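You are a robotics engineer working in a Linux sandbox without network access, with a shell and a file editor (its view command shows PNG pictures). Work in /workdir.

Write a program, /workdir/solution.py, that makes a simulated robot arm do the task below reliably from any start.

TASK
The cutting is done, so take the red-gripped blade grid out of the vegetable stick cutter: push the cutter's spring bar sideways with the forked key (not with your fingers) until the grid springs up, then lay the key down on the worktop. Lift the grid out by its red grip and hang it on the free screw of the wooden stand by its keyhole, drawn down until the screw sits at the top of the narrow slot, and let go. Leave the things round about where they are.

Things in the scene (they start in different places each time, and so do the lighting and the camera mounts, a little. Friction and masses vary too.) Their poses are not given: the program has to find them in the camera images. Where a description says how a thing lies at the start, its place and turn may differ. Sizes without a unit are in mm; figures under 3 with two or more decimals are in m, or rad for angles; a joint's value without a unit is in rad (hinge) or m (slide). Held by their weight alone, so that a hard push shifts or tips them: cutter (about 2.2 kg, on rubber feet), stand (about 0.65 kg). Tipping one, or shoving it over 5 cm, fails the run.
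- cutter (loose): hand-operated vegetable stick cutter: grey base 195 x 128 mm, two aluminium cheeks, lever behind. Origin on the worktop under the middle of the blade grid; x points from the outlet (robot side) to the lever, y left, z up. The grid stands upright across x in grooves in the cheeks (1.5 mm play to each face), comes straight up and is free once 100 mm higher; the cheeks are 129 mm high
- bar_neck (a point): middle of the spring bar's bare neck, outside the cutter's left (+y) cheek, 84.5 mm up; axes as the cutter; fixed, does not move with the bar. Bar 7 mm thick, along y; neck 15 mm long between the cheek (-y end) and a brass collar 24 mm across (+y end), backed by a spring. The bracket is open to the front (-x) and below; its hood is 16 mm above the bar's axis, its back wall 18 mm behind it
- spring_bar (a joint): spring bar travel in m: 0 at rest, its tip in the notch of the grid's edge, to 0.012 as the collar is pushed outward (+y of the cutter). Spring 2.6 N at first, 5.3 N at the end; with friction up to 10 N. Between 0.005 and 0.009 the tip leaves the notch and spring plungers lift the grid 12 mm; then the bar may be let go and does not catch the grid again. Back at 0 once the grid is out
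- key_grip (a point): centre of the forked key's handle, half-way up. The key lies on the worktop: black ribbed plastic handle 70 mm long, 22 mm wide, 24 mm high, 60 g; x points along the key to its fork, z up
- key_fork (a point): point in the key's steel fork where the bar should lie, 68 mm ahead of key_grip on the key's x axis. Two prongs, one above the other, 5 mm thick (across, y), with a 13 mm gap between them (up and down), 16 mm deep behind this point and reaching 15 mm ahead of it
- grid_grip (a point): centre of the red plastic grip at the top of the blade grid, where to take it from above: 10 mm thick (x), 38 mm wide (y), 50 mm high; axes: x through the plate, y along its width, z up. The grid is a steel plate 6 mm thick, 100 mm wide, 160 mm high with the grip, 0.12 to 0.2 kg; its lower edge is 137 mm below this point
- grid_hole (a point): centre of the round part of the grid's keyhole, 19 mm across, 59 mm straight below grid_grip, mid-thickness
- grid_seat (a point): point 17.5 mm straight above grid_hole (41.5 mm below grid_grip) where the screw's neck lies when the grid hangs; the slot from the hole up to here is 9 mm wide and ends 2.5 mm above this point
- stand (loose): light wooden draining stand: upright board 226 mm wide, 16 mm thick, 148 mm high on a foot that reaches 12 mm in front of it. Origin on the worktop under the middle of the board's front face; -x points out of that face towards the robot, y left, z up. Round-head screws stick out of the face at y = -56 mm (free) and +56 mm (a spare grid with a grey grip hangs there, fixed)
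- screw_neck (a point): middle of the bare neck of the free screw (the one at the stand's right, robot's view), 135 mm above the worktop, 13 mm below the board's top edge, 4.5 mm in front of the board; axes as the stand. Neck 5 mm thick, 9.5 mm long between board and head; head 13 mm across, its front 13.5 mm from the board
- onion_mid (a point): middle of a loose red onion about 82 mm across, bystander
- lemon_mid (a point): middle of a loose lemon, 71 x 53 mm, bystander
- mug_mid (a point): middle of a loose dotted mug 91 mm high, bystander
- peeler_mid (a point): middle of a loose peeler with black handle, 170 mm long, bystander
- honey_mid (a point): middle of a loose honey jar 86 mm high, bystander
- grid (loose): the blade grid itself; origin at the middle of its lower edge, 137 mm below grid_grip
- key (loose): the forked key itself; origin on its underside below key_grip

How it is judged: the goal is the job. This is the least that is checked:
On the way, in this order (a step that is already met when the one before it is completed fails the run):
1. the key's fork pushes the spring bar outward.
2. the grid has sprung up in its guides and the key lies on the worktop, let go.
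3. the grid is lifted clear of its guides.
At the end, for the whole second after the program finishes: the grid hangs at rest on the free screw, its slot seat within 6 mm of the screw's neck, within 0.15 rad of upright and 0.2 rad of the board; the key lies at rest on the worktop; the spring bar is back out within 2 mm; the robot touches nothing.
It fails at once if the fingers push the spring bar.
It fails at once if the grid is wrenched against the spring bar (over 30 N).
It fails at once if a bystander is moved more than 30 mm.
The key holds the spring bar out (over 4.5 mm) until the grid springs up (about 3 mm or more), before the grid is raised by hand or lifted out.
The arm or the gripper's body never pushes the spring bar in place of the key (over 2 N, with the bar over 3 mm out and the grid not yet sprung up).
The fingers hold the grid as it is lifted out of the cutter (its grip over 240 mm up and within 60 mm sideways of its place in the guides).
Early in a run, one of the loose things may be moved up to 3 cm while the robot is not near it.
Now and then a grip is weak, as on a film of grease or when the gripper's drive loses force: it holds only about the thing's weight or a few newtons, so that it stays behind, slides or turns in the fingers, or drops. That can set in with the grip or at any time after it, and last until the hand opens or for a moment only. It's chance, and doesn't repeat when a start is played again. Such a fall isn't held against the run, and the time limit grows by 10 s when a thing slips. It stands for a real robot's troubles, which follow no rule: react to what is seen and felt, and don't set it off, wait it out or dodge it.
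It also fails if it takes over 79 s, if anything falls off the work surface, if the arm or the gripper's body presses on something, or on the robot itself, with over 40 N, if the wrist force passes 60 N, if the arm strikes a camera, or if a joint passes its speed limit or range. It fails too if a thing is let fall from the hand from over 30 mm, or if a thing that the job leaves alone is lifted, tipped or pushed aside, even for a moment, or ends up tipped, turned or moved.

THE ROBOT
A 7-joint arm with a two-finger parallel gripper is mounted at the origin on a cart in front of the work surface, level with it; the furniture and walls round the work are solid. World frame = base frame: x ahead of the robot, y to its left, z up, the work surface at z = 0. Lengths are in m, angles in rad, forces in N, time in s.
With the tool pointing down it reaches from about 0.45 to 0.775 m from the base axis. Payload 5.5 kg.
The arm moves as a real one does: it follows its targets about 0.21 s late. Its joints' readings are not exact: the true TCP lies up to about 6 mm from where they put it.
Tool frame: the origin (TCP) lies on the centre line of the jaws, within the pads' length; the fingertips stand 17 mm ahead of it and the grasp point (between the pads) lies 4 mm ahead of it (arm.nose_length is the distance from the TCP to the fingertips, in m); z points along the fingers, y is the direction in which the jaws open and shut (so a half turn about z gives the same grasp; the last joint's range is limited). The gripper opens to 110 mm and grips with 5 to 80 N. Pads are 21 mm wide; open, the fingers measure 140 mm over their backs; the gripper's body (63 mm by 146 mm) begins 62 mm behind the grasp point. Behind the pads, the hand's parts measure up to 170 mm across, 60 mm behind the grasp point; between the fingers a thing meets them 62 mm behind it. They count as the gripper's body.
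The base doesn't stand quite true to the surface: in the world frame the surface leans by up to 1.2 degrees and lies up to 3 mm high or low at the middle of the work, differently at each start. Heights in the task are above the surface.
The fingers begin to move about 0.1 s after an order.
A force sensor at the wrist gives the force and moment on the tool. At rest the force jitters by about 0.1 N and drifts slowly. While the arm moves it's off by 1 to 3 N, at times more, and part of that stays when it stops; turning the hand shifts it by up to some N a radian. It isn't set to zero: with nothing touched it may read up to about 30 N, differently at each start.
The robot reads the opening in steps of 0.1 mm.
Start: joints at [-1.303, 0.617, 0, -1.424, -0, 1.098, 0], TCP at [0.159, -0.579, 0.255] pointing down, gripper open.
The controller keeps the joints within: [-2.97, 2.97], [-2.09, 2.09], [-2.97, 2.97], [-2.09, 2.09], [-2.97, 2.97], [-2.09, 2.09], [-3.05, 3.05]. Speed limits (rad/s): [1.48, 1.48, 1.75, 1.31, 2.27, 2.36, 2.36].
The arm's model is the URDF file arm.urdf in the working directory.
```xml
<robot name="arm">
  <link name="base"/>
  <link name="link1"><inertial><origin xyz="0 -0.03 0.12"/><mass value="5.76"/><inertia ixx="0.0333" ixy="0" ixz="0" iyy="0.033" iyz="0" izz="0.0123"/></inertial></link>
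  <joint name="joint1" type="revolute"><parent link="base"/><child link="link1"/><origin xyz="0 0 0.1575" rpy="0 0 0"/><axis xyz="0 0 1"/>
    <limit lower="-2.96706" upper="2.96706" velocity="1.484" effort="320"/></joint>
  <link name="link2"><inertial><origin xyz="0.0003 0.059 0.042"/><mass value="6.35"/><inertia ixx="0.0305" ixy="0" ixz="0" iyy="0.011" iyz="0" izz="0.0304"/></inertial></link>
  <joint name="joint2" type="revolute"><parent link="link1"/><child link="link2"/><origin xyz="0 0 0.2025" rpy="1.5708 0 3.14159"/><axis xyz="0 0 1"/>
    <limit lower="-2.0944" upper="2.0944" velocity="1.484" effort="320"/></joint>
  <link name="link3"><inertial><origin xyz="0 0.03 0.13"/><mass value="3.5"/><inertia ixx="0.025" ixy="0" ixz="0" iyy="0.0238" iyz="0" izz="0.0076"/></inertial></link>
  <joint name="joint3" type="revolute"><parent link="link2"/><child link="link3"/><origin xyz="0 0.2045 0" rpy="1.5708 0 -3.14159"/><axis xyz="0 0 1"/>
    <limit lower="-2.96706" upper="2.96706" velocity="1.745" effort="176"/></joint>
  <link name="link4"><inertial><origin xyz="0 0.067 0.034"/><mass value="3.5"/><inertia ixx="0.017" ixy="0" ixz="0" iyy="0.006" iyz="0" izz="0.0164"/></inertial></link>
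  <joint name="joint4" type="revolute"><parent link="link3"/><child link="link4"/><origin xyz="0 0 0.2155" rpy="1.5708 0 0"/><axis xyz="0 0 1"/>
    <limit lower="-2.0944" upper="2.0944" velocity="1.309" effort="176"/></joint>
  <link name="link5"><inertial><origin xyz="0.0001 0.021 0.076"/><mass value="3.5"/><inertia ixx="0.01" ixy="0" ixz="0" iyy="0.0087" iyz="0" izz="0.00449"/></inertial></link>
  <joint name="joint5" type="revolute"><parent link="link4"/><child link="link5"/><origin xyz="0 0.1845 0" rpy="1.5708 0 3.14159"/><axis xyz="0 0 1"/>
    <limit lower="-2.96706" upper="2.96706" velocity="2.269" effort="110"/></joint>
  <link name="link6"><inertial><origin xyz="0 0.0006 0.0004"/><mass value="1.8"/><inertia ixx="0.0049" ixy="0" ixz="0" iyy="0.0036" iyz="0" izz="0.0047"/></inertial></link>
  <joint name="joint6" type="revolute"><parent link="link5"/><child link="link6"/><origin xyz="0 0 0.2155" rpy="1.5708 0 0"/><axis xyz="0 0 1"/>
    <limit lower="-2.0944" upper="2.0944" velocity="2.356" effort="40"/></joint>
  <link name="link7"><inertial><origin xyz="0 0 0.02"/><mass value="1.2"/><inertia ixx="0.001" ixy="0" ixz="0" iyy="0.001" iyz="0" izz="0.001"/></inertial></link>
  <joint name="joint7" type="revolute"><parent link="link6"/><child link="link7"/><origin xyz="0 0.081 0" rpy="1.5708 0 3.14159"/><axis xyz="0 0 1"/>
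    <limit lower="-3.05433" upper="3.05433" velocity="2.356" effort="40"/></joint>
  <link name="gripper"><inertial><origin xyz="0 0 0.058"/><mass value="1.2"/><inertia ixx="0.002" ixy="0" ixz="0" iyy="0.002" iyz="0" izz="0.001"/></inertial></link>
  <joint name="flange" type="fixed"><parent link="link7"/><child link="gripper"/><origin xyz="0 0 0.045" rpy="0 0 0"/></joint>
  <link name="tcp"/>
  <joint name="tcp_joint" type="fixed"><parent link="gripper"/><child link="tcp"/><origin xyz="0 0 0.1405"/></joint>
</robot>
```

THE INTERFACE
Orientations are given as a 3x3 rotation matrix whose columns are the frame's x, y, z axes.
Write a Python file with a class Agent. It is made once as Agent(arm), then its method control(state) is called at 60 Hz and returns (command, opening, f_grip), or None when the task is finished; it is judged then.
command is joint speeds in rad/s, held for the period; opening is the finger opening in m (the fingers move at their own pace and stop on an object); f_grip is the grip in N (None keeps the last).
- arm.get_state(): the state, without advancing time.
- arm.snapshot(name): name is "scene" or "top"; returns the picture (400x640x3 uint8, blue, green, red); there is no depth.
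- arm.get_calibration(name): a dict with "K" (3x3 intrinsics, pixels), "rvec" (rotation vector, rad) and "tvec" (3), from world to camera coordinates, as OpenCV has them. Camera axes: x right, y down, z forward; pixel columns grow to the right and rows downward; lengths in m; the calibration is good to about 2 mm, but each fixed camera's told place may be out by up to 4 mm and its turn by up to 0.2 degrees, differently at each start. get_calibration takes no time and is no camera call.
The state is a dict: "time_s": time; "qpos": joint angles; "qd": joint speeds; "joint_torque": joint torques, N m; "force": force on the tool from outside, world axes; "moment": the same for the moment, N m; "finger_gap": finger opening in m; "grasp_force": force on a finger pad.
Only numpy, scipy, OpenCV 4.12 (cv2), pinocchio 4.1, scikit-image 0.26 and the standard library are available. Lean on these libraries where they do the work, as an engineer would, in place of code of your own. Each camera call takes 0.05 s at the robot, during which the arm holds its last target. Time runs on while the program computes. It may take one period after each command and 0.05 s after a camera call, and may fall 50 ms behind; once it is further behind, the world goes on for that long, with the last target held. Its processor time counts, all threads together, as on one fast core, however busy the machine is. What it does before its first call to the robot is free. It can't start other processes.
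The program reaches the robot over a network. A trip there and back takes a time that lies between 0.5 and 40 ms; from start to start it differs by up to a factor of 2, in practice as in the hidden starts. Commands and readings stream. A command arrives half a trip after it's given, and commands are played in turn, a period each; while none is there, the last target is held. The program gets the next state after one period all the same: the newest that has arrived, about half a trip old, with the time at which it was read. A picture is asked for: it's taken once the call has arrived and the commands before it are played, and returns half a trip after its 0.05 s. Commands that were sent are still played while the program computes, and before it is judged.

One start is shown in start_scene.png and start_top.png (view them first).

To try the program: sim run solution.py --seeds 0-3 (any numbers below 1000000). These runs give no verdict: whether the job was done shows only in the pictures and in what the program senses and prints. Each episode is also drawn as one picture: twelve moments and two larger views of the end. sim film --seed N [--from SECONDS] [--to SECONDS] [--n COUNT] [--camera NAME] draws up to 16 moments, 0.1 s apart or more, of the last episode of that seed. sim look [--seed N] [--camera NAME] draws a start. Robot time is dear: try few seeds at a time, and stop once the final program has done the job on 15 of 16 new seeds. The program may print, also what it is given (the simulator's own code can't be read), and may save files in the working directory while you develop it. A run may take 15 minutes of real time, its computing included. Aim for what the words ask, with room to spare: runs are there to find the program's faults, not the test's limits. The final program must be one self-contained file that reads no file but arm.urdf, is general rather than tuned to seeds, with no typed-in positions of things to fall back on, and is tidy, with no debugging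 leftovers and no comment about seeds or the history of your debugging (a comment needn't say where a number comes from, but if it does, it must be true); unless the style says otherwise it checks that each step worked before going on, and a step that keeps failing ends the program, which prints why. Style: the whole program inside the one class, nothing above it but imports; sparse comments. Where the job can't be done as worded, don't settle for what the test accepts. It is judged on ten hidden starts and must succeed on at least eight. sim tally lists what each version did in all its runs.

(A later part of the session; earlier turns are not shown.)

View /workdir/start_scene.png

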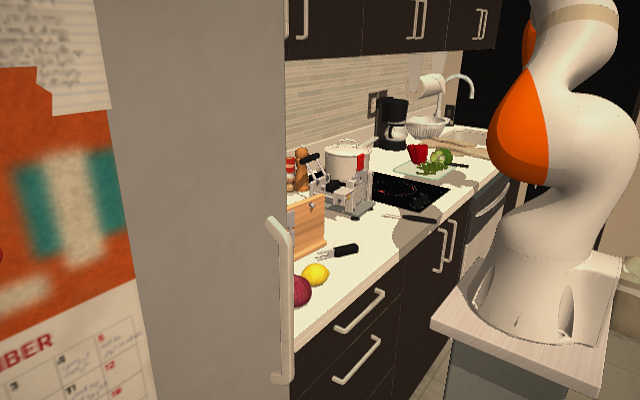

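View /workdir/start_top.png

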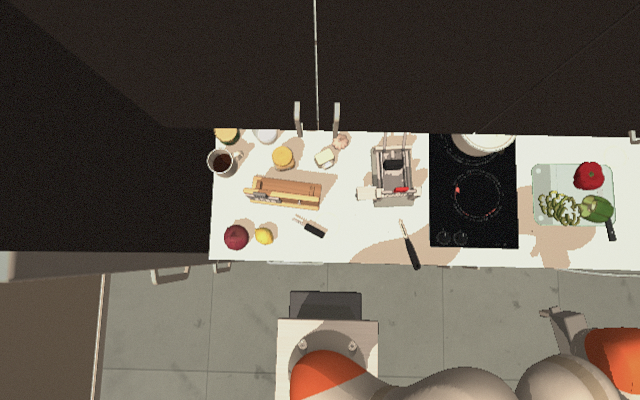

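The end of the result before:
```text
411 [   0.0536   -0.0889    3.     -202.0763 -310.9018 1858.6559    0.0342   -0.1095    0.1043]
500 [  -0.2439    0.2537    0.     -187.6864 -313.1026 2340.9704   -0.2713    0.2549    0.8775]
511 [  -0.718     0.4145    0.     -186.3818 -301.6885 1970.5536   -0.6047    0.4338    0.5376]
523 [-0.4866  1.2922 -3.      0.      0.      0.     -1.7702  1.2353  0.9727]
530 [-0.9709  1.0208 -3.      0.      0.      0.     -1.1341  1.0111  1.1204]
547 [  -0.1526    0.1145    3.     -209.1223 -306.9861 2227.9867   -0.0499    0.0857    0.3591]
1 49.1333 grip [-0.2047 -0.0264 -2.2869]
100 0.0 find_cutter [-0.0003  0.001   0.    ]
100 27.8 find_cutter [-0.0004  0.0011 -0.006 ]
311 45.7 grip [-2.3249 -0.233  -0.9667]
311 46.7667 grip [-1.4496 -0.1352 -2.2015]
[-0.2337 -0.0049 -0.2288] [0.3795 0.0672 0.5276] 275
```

```bash
cd /workdir && cp solution.py v_final1.py && sim run solution.py --seeds 600-615 > final.txt 2>&1; cat final.txt; cat ends.py; python3 ends.py final.txt
```

```text
seed 600: ran (63.78 s, 0.18 s of it while the program computed)
  peaks (forces smoothed over 0.04 s; joint_speed as a share of its limit): {'wrist_N': 18.73, 'joint_speed': 0.58}
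  printed:
    3.8 s: take_key: the stand or the key has been moved
    62.4 s: the grid hangs on the screw
seed 601: ran (82.13 s, 0.1 s of it while the program computed)
  peaks (forces smoothed over 0.04 s; joint_speed as a share of its limit): {'wrist_N': 21.78, 'joint_speed': 0.73}
  printed:
    4.0 s: take_key: the stand or the key has been moved
    15.4 s: using the key: the hand ran into something
    21.3 s: unlock: the grid has not sprung up
    31.1 s: using the key: the hand ran into something
    37.1 s: unlock: the grid has not sprung up
    80.8 s: the grid hangs on the screw
seed 602: ran (54.86 s, 0.21 s of it while the program computed)
  peaks (forces smoothed over 0.04 s; joint_speed as a share of its limit): {'wrist_N': 16.94, 'joint_speed': 0.74}
  printed:
    4.2 s: take_key: the stand or the key has been moved
    37.1 s: lift_grid: the grip is weak
    53.5 s: the grid hangs on the screw
seed 603: ran (54.91 s, 0.11 s of it while the program computed)
  peaks (forces smoothed over 0.04 s; joint_speed as a share of its limit): {'wrist_N': 8.16, 'joint_speed': 0.69}
  printed:
    4.4 s: take_key: the stand or the key has been moved
    53.6 s: the grid hangs on the screw
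seed 604: ran (66.45 s, 0.27 s of it while the program computed)
  peaks (forces smoothed over 0.04 s; joint_speed as a share of its limit): {'wrist_N': 14.63, 'joint_speed': 0.82}
  printed:
    48.8 s: lift_grid: the grid slides in the fingers
    65.1 s: the grid hangs on the screw
seed 605: ran (64.93 s, 0.38 s of it while the program computed)
  peaks (forces smoothed over 0.04 s; joint_speed as a share of its limit): {'wrist_N': 16.1, 'joint_speed': 0.85}
  printed:
    4.5 s: take_key: the stand or the key has been moved
    63.6 s: the grid hangs on the screw
seed 606: ran (64.55 s, 0.28 s of it while the program computed)
  peaks (forces smoothed over 0.04 s; joint_speed as a share of its limit): {'wrist_N': 16.4, 'joint_speed': 0.82}
  printed:
    4.9 s: take_key: the stand or the key has been moved
    63.2 s: the grid hangs on the screw
seed 607: ran (50.81 s, 0.14 s of it while the program computed)
  peaks (forces smoothed over 0.04 s; joint_speed as a share of its limit): {'wrist_N': 16.39, 'joint_speed': 0.89}
  printed:
    3.8 s: take_key: the stand or the key has been moved
    49.5 s: the grid hangs on the screw
seed 608: ran (51.79 s, 0.09 s of it while the program computed)
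  peaks (forces smoothed over 0.04 s; joint_speed as a share of its limit): {'wrist_N': 9.35, 'joint_speed': 0.65}
  printed:
    4.2 s: take_key: the stand or the key has been moved
    50.4 s: the grid hangs on the screw
seed 609: ran (70.07 s, 0.13 s of it while the program computed)
  peaks (forces smoothed over 0.04 s; joint_speed as a share of its limit): {'wrist_N': 16.61, 'joint_speed': 0.74}
  printed:
    4.0 s: take_key: the stand or the key has been moved
    18.2 s: using the key: the fork did not feel the hood
    24.7 s: unlock: the grid has not sprung up
    68.7 s: the grid hangs on the screw
seed 610: ran (49.29 s, 0.07 s of it while the program computed)
  peaks (forces smoothed over 0.04 s; joint_speed as a share of its limit): {'wrist_N': 14.76, 'joint_speed': 0.72}
  printed:
    47.9 s: the grid hangs on the screw
seed 611: ran (64.37 s, 0.18 s of it while the program computed)
  peaks (forces smoothed over 0.04 s; joint_speed as a share of its limit): {'wrist_N': 16.23, 'joint_speed': 0.78}
  printed:
    4.7 s: take_key: the stand or the key has been moved
    40.3 s: lift_grid: the grid slides in the fingers
    47.3 s: lift_grid: the grid slides in the fingers
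    63.0 s: the grid hangs on the screw
seed 612: ran (48.13 s)
  peaks (forces smoothed over 0.04 s; joint_speed as a share of its limit): {'wrist_N': 14.84, 'joint_speed': 0.89}
  printed:
    46.8 s: the grid hangs on the screw
seed 613: ran (50.31 s, 0.23 s of it while the program computed)
  peaks (forces smoothed over 0.04 s; joint_speed as a share of its limit): {'wrist_N': 17.61, 'joint_speed': 0.77}
  printed:
    4.2 s: take_key: the stand or the key has been moved
    49.0 s: the grid hangs on the screw
seed 614: ran (51.13 s, 0.05 s of it while the program computed)
  peaks (forces smoothed over 0.04 s; joint_speed as a share of its limit): {'wrist_N': 17.18, 'joint_speed': 0.72}
  printed:
    4.2 s: take_key: the stand or the key has been moved
    49.8 s: the grid hangs on the screw
seed 615: ran (50.2 s, 0.14 s of it while the program computed)
  peaks (forces smoothed over 0.04 s; joint_speed as a share of its limit): {'wrist_N': 16.89, 'joint_speed': 0.75}
  printed:
    4.0 s: take_key: the stand or the key has been moved
    48.9 s: the grid hangs on the screw
seed 600 drawn, picture: /workdir/pics/film_168_600.png
seed 601 drawn, picture: /workdir/pics/film_168_601.png
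seed 602 drawn, picture: /workdir/pics/film_168_602.png
seed 603 drawn, picture: /workdir/pics/film_168_603.png
seed 604 drawn, picture: /workdir/pics/film_168_604.png
seed 605 drawn, picture: /workdir/pics/film_168_605.png
seed 606 drawn, picture: /workdir/pics/film_168_606.png
seed 607 drawn, picture: /workdir/pics/film_168_607.png
seed 608 drawn, picture: /workdir/pics/film_168_608.png
seed 609 drawn, picture: /workdir/pics/film_168_609.png
seed 610 drawn, picture: /workdir/pics/film_168_610.png
seed 611 drawn, picture: /workdir/pics/film_168_611.png
seed 612 drawn, picture: /workdir/pics/film_168_612.png
seed 613 drawn, picture: /workdir/pics/film_168_613.png
seed 614 drawn, picture: /workdir/pics/film_168_614.png
seed 615 drawn, picture: /workdir/pics/film_168_615.png
16 run
import cv2,numpy as np,re,sys
o=[]
for s,f in re.findall(r'seed (\d+) drawn, picture: (\S+)',open(sys.argv[1]).read()):
    a=cv2.imread(f)[675:];im=cv2.resize(np.hstack([a[150:310,175:435],a[165:325,810:1030]]),None,fx=1.35,fy=1.35,interpolation=cv2.INTER_CUBIC);cv2.putText(im,s,(3,18),0,.6,(255,0,0),2);o.append(im)
o+=[o[0]*0]*(-len(o)%3);cv2.imwrite('pics/f.png',np.vstack([np.hstack(o[i:i+3]) for i in range(0,len(o),3)]))
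```

View /workdir/pics/f.png

View /workdir/pics/film_168_601.png

```bash
cd /workdir && sed -n 270,283p solution.py; cat go.py devtail.py sm.py
```

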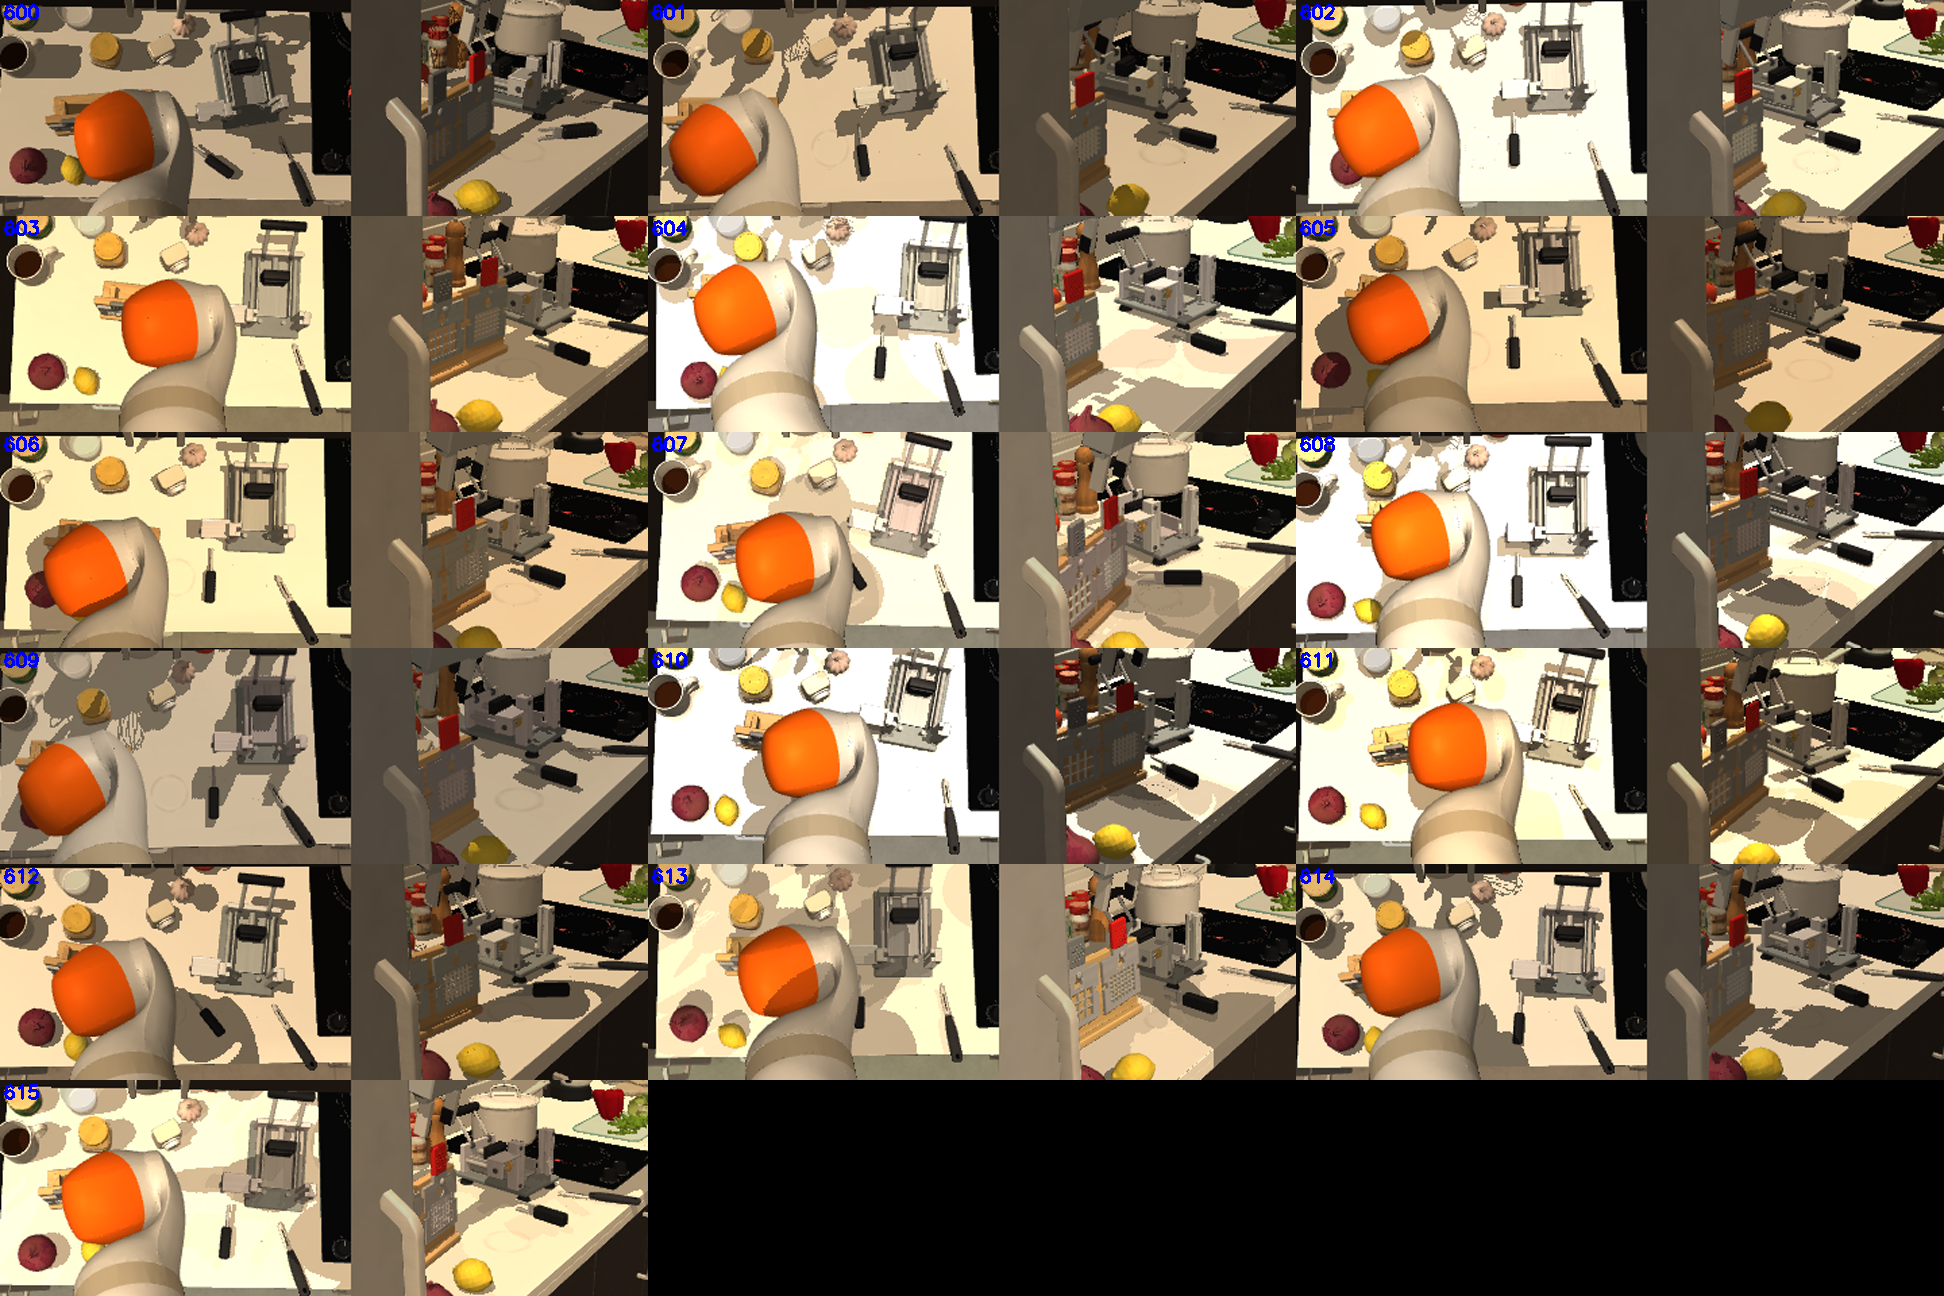

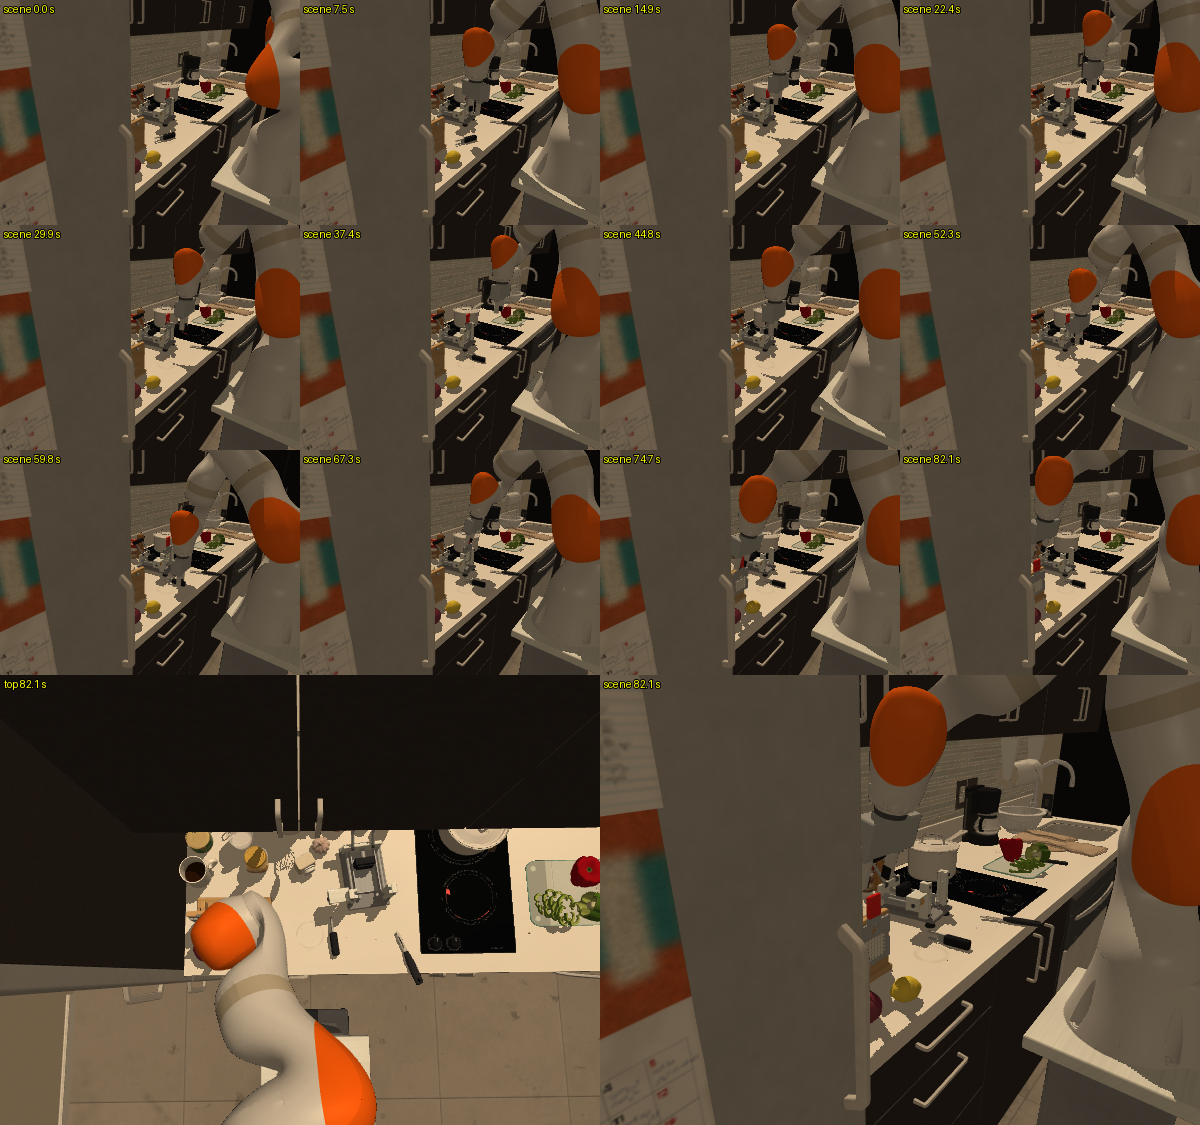

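```text
            return min(self.room(self.hand_points(self.tool_frame(pose), 0.022), cutter=False), 0.018)

        over = max((fork(0.005, 0.092, self.ON_HOOD + 0.008, turn) for turn in (0, 0.12, 0.24)), key=room)
        free = self.force(3)
        yield from self.move(self.at_height(over, self.pose[2]), over, blend=0.5, accel=0.6, guard=12)
        if (self.force(3) - free)[2] > 2:  # The key had drooped, and the hood has levelled it.
            yield from self.move(self.shifted([0, 0, 0.002]))
        hood = yield from self.touch(-up, 0.020, speed=0.009)
        if hood is None:
            raise self.Failed("the fork did not feel the hood")
        self.droop = max(0, hood[2] - self.ON_HOOD - 0.003)
        yield from self.move(fork(0.005, self.CHEEK_Y + 0.020, hood[2] + 0.004))
        cheek = yield from self.touch(-left, 0.031)
        if cheek is None:
import sys,subprocess,re,os
from u import *
def read(s):
    f=open(f'logs/s{s}.pkl','rb');R=[]
    try:
        while 1:R.append(pickle.load(f))
    except Exception: pass
    return R
def show(s):
    for r in read(s):
        if r[0]=='E':print('  %.1f'%r[1],*(r[2][:2] if r[2][0] in('grip','hole') else r[2]))
def pl(s,a=0,b=99,c=15):
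    L=np.array([r[1] for r in read(s) if r[0]=='L']);L=L[(L[:,0]>a)&(L[:,0]<b)]
    y=L[:,15];rot=lambda V:np.c_[V[:,0]*np.cos(y)+V[:,1]*np.sin(y),V[:,1]*np.cos(y)-V[:,0]*np.sin(y),V[:,2]]
    plot(L[:,0],[('p',rot(L[:,4:7]-L[0,4:7])*1e3),('F',rot(L[:,7:10]-L[:5,7:10].mean(0)).clip(-c,c)),('M',rot(L[:,10:13]-L[0,10:13])),('gap,grasp',L[:,13:15]*[1e3,1])],'pics/p.png',W=1500,H=230)
def ims(s,a=0,b=99,Z=2.5):
    o=[]
    for r in read(s):
        if r[0]=='I' and a<r[1]<b:
            im=cv2.resize(r[3][115:285,255:405] if r[2]=='scene' else r[3][110:280,270:420],None,fx=Z,fy=Z,interpolation=cv2.INTER_CUBIC);cv2.putText(im,'%.1f'%r[1],(5,20),0,.7,(0,255,0),2);o.append(im)
    n=int(1900//o[0].shape[1]);n=min(n,len(o));o+=[o[0]*0]*(-len(o)%n);cv2.imwrite('pics/i.png',np.vstack([np.hstack(o[i:i+n]) for i in range(0,len(o),n)]))
if __name__=='__main__':
    os.makedirs('logs',exist_ok=True)
    open('dev.py','w').write(open('solution.py').read()+open('devtail.py').read())
    t=subprocess.run(['sim','run','dev.py','--seeds',sys.argv[1]],capture_output=True,text=True);print(t.stdout,t.stderr)
    for s,k in re.findall(r'seed (\d+):.*?KEY (\d+)',t.stdout,re.S):
        os.rename(f'logs/{k}.pkl',f'logs/s{s}.pkl')
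        if len(sys.argv)>2:print('seed',s);show(s)

import pickle as _p
_Base=Agent
MEASURE=0
class Agent(_Base):
    def __init__(s,arm):
        s.L=[];s.I=[];s.E=[];super().__init__(arm)
        s.id='%06d'%(abs(int(s.cameras['top']['tvec'][0]*1e7))%1000000);print('KEY',s.id);s.f=open(f'logs/{s.id}.pkl','wb');_p.dump(('cal',s.cameras),s.f)
    def ev(s,*a):
        _p.dump(('E',s.state['time_s'],a),s.f);s.f.flush()
    def report(s,t): s.ev('REPORT',t);super().report(t)
    def control(s,st):
        r=super().control(st)
        _p.dump(('L',np.r_[st['time_s'],s.pose[:3],s.here(),st['force'],st['moment'],st['finger_gap'],st['grasp_force'],s.pose[3],st['qpos']]),s.f);s.f.flush()
        return r
    def picture(s,c,n=1):
        im=super().picture(c,n);_p.dump(('I',s.state['time_s'],c,im.round().astype('u1'),s.state['qpos']),s.f);return im
    def touch(s,d,reach,*a,**k):
        o=s.pose[:3].copy();r=yield from super().touch(d,reach,*a,**k)
        s.ev('touch',np.round(d,1),round(reach*1e3,1),None if r is None else round(float((r-o)@np.asarray(d))*1e3,1),r);return r
    def find_grip(s,im,g,*a,**k):
        r=super().find_grip(im,g,*a,**k);s.ev('grip',np.round((r-g)*1e3,1),g,a,s.scene_shift.copy());return r
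    def find_keyhole(s,im,g,*a,**k):
        r=super().find_keyhole(im,g,*a,**k);s.ev('hole',np.round((r-g)*1e3,1),g,a,s.scene_shift.copy());return r
    def draw_up(s,*a):
        p=s.pose[:3].copy();yield from super().draw_up(*a);s.ev('draw_up',(s.axes(s.pose[3])@(s.pose[:3]-p)*1e3).round(1))
    def draw_down(s):
        if MEASURE:
            p=s.pose.copy();ax=s.axes(s.pose[3])
            for d in(ax[1],-ax[1]):
                yield from s.touch(d,.012,speed=.008,force=.8);yield from s.move(p)
        yield from super().draw_down()
    def come_down(s,p,v):
        s.ev('plan',s.within(s.key,p[:3]),p[3:],round(s.room(s.hand_points(s.tool_frame(p),s.opening)),4),s.strain(p));yield from super().come_down(p,v)
    def lift_grid(s):
        s.ev('offset',s.offset.copy());yield from super().lift_grid()
    def push_bar(s):
        s.ev('offset',s.offset)
        if MEASURE:
            p=s.pose.copy()
            for d in(1,-1):
                yield from s.touch([0,0,d],.008,speed=.006);yield from s.move(p)
        yield from super().push_bar()
def _w(n):
    def f(s,*a,**k):
        r=getattr(_Base,n)(s,*a,**k);s.ev(n,r);return r
    setattr(Agent,n,f)
for _n in 'find_cutter find_stand find_key find_screw plan_slide plan_key_spot'.split(): _w(_n)
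from rp import *
import sys
def summ(s):
    R=read(s);L=np.array([r[1] for r in R if r[0]=='L']);F=L[:,7:10]-np.median(L[:,7:10],0);n=np.linalg.norm(F,axis=1);pk=[]
    while n.max()>13:
        k=n.argmax();pk.append((round(float(L[k,0]),1),F[k].round().tolist(),round(float(L[k,6]),3)));n[max(0,k-50):k+50]=0
    print(s,'peaks',pk,'\n   touch',[(round(r[1]),r[2][3]) for r in R if r[0]=='E' and r[2][0]=='touch'],'\n   ',[r[2][1] for r in R if r[0]=='E' and r[2][0] in('offset','hole')],[r[2][1] for r in R if r[0]=='E' and r[2][0]=='grip'][-1],'q4',L[:,19].min().round(3),'weak',sorted(set(L[1:,0][(np.abs(np.diff(L[:,13]))<3e-4)&(L[1:,14]>.2)&(np.abs(L[1:,14,None]/[5,8,15,20,35,60,70]-1).min(1)>.07)].round().tolist())))
if __name__=='__main__':
    for s in range(int(sys.argv[1]),int(sys.argv[2])+1):summ(s)
```

```bash
cd /workdir && sim film --seed 601 --from 14.0 --to 16.0 --n 6 --camera scene; sim film --seed 601 --from 14.0 --to 16.0 --n 6 --camera top; sim film --seed 601 --from 30 --to 31.5 --n 4 --camera scene; sim film --seed 609 --from 14.0 --to 18.5 --n 6 --camera scene; sim tally | tail -8
```

```text
picture: /workdir/pics/part_3_601.png
picture: /workdir/pics/part_4_601.png
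picture: /workdir/pics/part_5_601.png
picture: /workdir/pics/part_6_609.png
version 15, t4.py: 1 runs, on seeds 202; peak wrist force 12 N, highest fall 0 mm, largest shift of a thing to be left alone 0 mm
version 16, solution.py: 16 runs, on seeds 300-315; peak wrist force 22 N, highest fall 0 mm, largest shift of a thing to be left alone 0 mm
version 17, dev.py: 1 runs, on seeds 311; peak wrist force 20 N, highest fall 0 mm, largest shift of a thing to be left alone 0 mm
version 18, dev.py: 2 runs, on seeds 311,411; peak wrist force 34 N, highest fall 0 mm, largest shift of a thing to be left alone 0 mm
version 19, solution.py: 16 runs, on seeds 400-415; peak wrist force 24 N, highest fall 0 mm, largest shift of a thing to be left alone 0 mm
version 20, cap.py: 50 runs, on seeds 411,415,500-547; peak wrist force 0 N, highest fall 0 mm, largest shift of a thing to be left alone 0 mm
version 21, dev.py: 5 runs, on seeds 411,415,510,512,547; peak wrist force 20 N, highest fall 0 mm, largest shift of a thing to be left alone 0 mm
version 22, solution.py as it stands: 16 runs, on seeds 600-615; peak wrist force 22 N, highest fall 0 mm, largest shift of a thing to be left alone 0 mm
```

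View /workdir/pics/part_3_601.png

View /workdir/pics/part_4_601.png

View /workdir/pics/part_6_609.png

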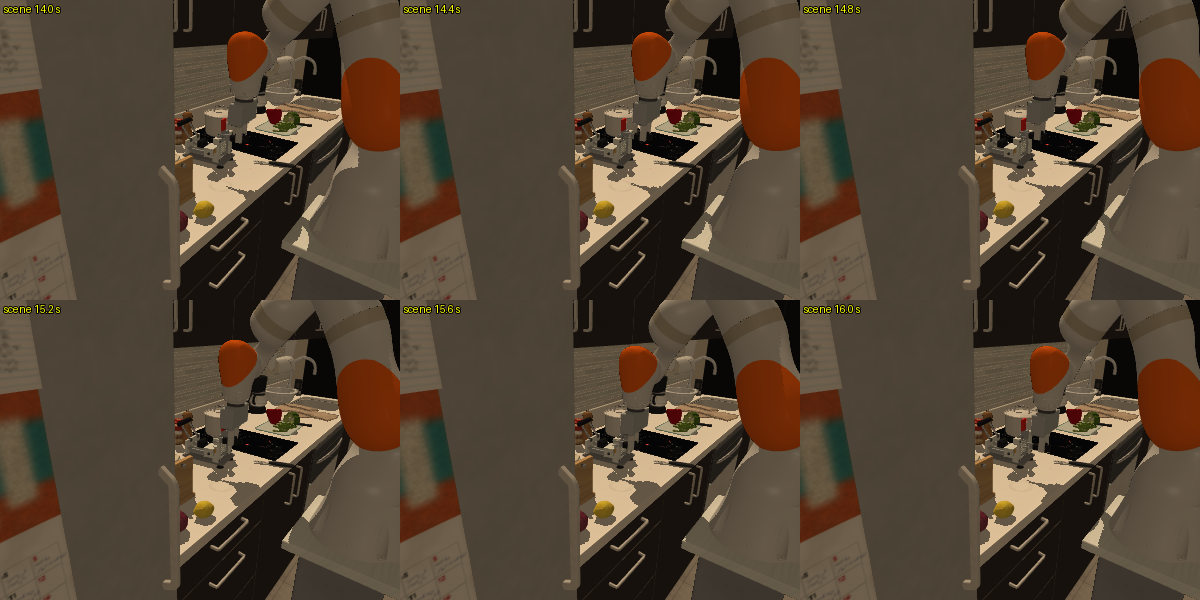

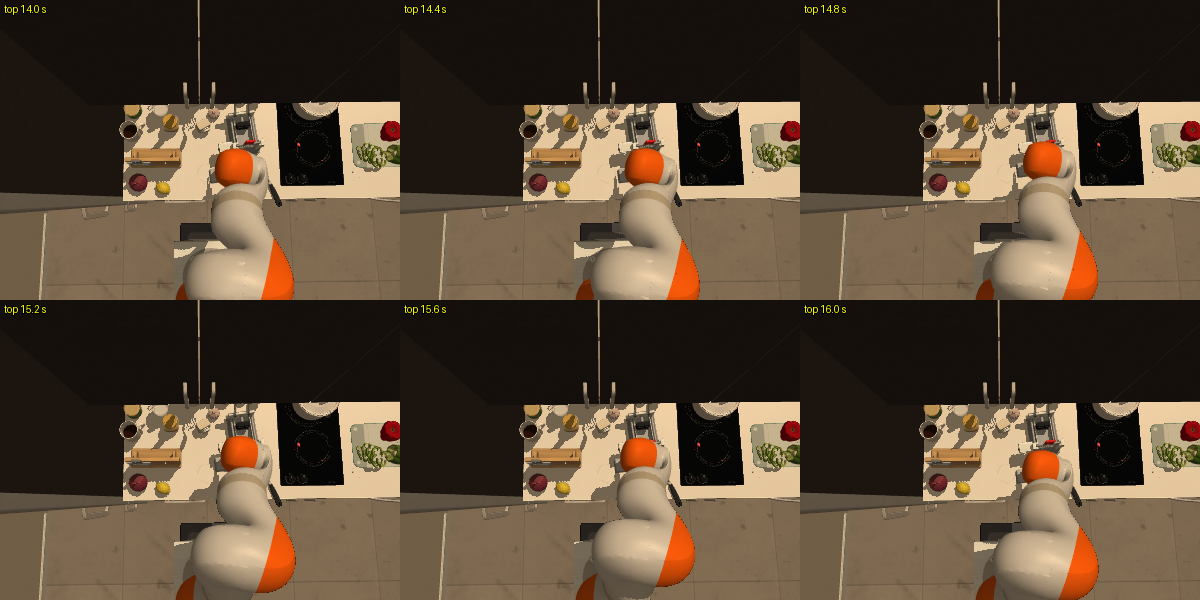

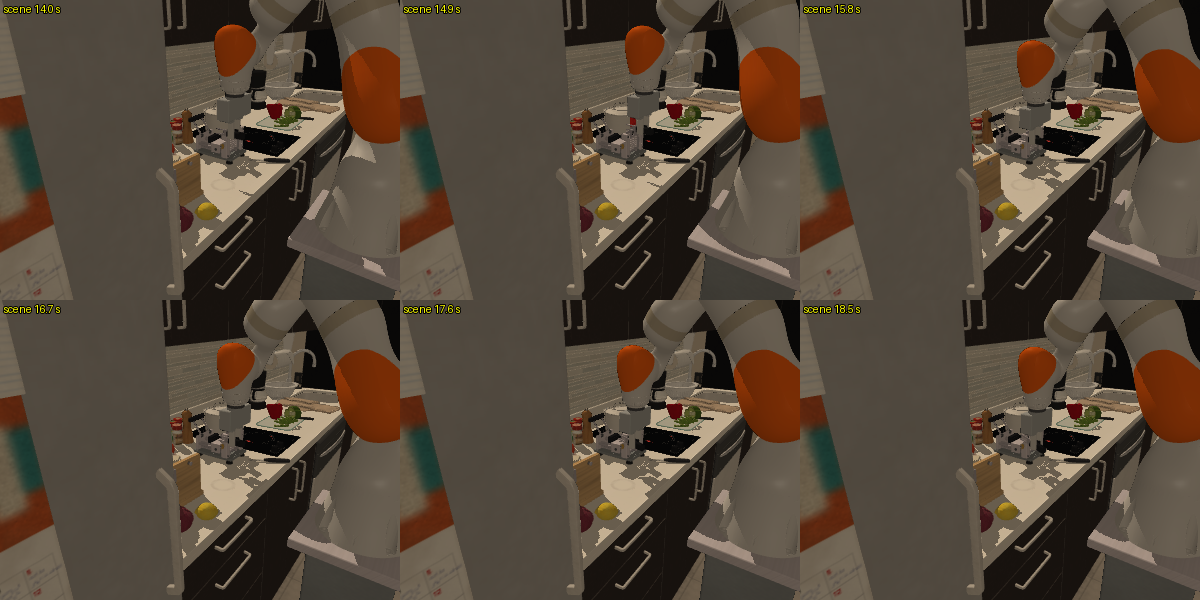

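```bash
cd /workdir && python3 - <<'E'
import subprocess,cv2,numpy as np
o=[]
for s,t in (601,14.4),(601,15.3),(601,30.1),(601,31.0),(601,44.9),(601,46.5),(609,14.9),(609,18.0):
    r=subprocess.run(f'sim film --seed {s} --from {t} --to {t+0.1} --n 1 --camera scene',shell=True,capture_output=True,text=True)
    a=cv2.imread(r.stdout.split()[-1]);print(a.shape)
    h=a.shape[0];k=h/300
    im=cv2.resize(a[int(90*k):int(180*k),int(180*k):int(280*k)],(480,432),interpolation=cv2.INTER_CUBIC);im=cv2.convertScaleAbs(im,alpha=1.5)
    cv2.putText(im,f'{s} {t}',(5,20),0,.7,(0,255,0),2);o.append(im)
cv2.imwrite('pics/i.png',np.vstack([np.hstack(o[:4]),np.hstack(o[4:])]))
E
cmp solution.py v_final1.py && echo same; awk 'length>120' solution.py; grep -n -i -E 'seed|debug|open\(|imwrite|pickle|todo' solution.py; grep -n '#' solution.py | wc -l; python3 - <<'E'
import ast,re
s=open('/workdir/solution.py').read();t=ast.parse(s)
print([type(n).__name__ for n in t.body])
for n in t.body[-1].body:
    names=[n.name] if hasattr(n,'name') else [x.id for x in ast.walk(n) if isinstance(x,ast.Name) and isinstance(x.ctx,ast.Store)]
    for m in names:
        if len(re.findall(r'\b'+m+r'\b',s))<2: print('unused',m)
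E
sim tally
```

View /workdir/pics/i.png

```text
(450, 1200, 3)
(450, 1200, 3)
(450, 1200, 3)
(450, 1200, 3)
(450, 1200, 3)
(450, 1200, 3)
(450, 1200, 3)
(450, 1200, 3)
same
23
['ImportFrom', 'ImportFrom', 'ImportFrom', 'ImportFrom', 'ImportFrom', 'Import', 'Import', 'Import', 'ImportFrom', 'ImportFrom', 'ClassDef']
unused __init__
unused control
versions 1-10: 47 runs
version 11, t2.py: 1 runs, on seeds 115; peak wrist force 3 N, highest fall 0 mm, largest shift of a thing to be left alone 0 mm
version 12, dev.py: 4 runs, on seeds 106,109-110,115; peak wrist force 17 N, highest fall 0 mm, largest shift of a thing to be left alone 0 mm
version 13, solution.py: 8 runs, on seeds 200-207; peak wrist force 67 N, highest fall 0 mm, largest shift of a thing to be left alone 0 mm
version 14, t3.py: 1 runs, on seeds 200; peak wrist force 14 N, highest fall 4 mm, largest shift of a thing to be left alone 0 mm
version 15, t4.py: 1 runs, on seeds 202; peak wrist force 12 N, highest fall 0 mm, largest shift of a thing to be left alone 0 mm
version 16, solution.py: 16 runs, on seeds 300-315; peak wrist force 22 N, highest fall 0 mm, largest shift of a thing to be left alone 0 mm
version 17, dev.py: 1 runs, on seeds 311; peak wrist force 20 N, highest fall 0 mm, largest shift of a thing to be left alone 0 mm
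version 18, dev.py: 2 runs, on seeds 311,411; peak wrist force 34 N, highest fall 0 mm, largest shift of a thing to be left alone 0 mm
version 19, solution.py: 16 runs, on seeds 400-415; peak wrist force 24 N, highest fall 0 mm, largest shift of a thing to be left alone 0 mm
version 20, cap.py: 50 runs, on seeds 411,415,500-547; peak wrist force 0 N, highest fall 0 mm, largest shift of a thing to be left alone 0 mm
version 21, dev.py: 5 runs, on seeds 411,415,510,512,547; peak wrist force 20 N, highest fall 0 mm, largest shift of a thing to be left alone 0 mm
version 22, solution.py as it stands: 16 runs, on seeds 600-615; peak wrist force 22 N, highest fall 0 mm, largest shift of a thing to be left alone 0 mm
```

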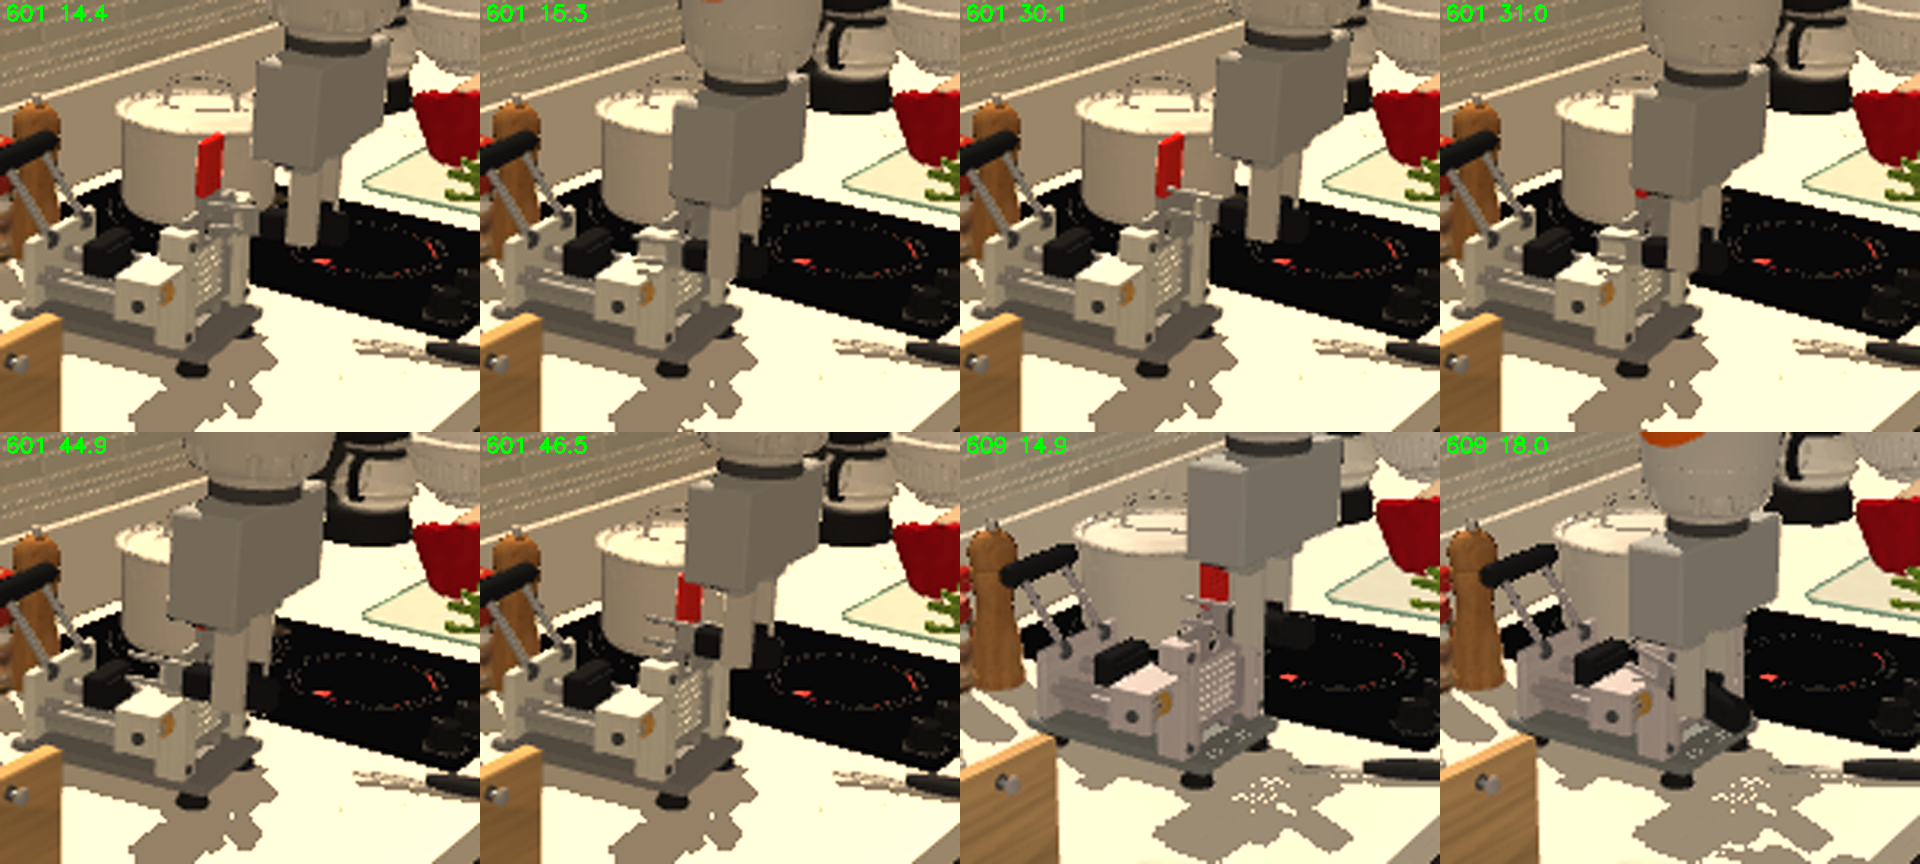

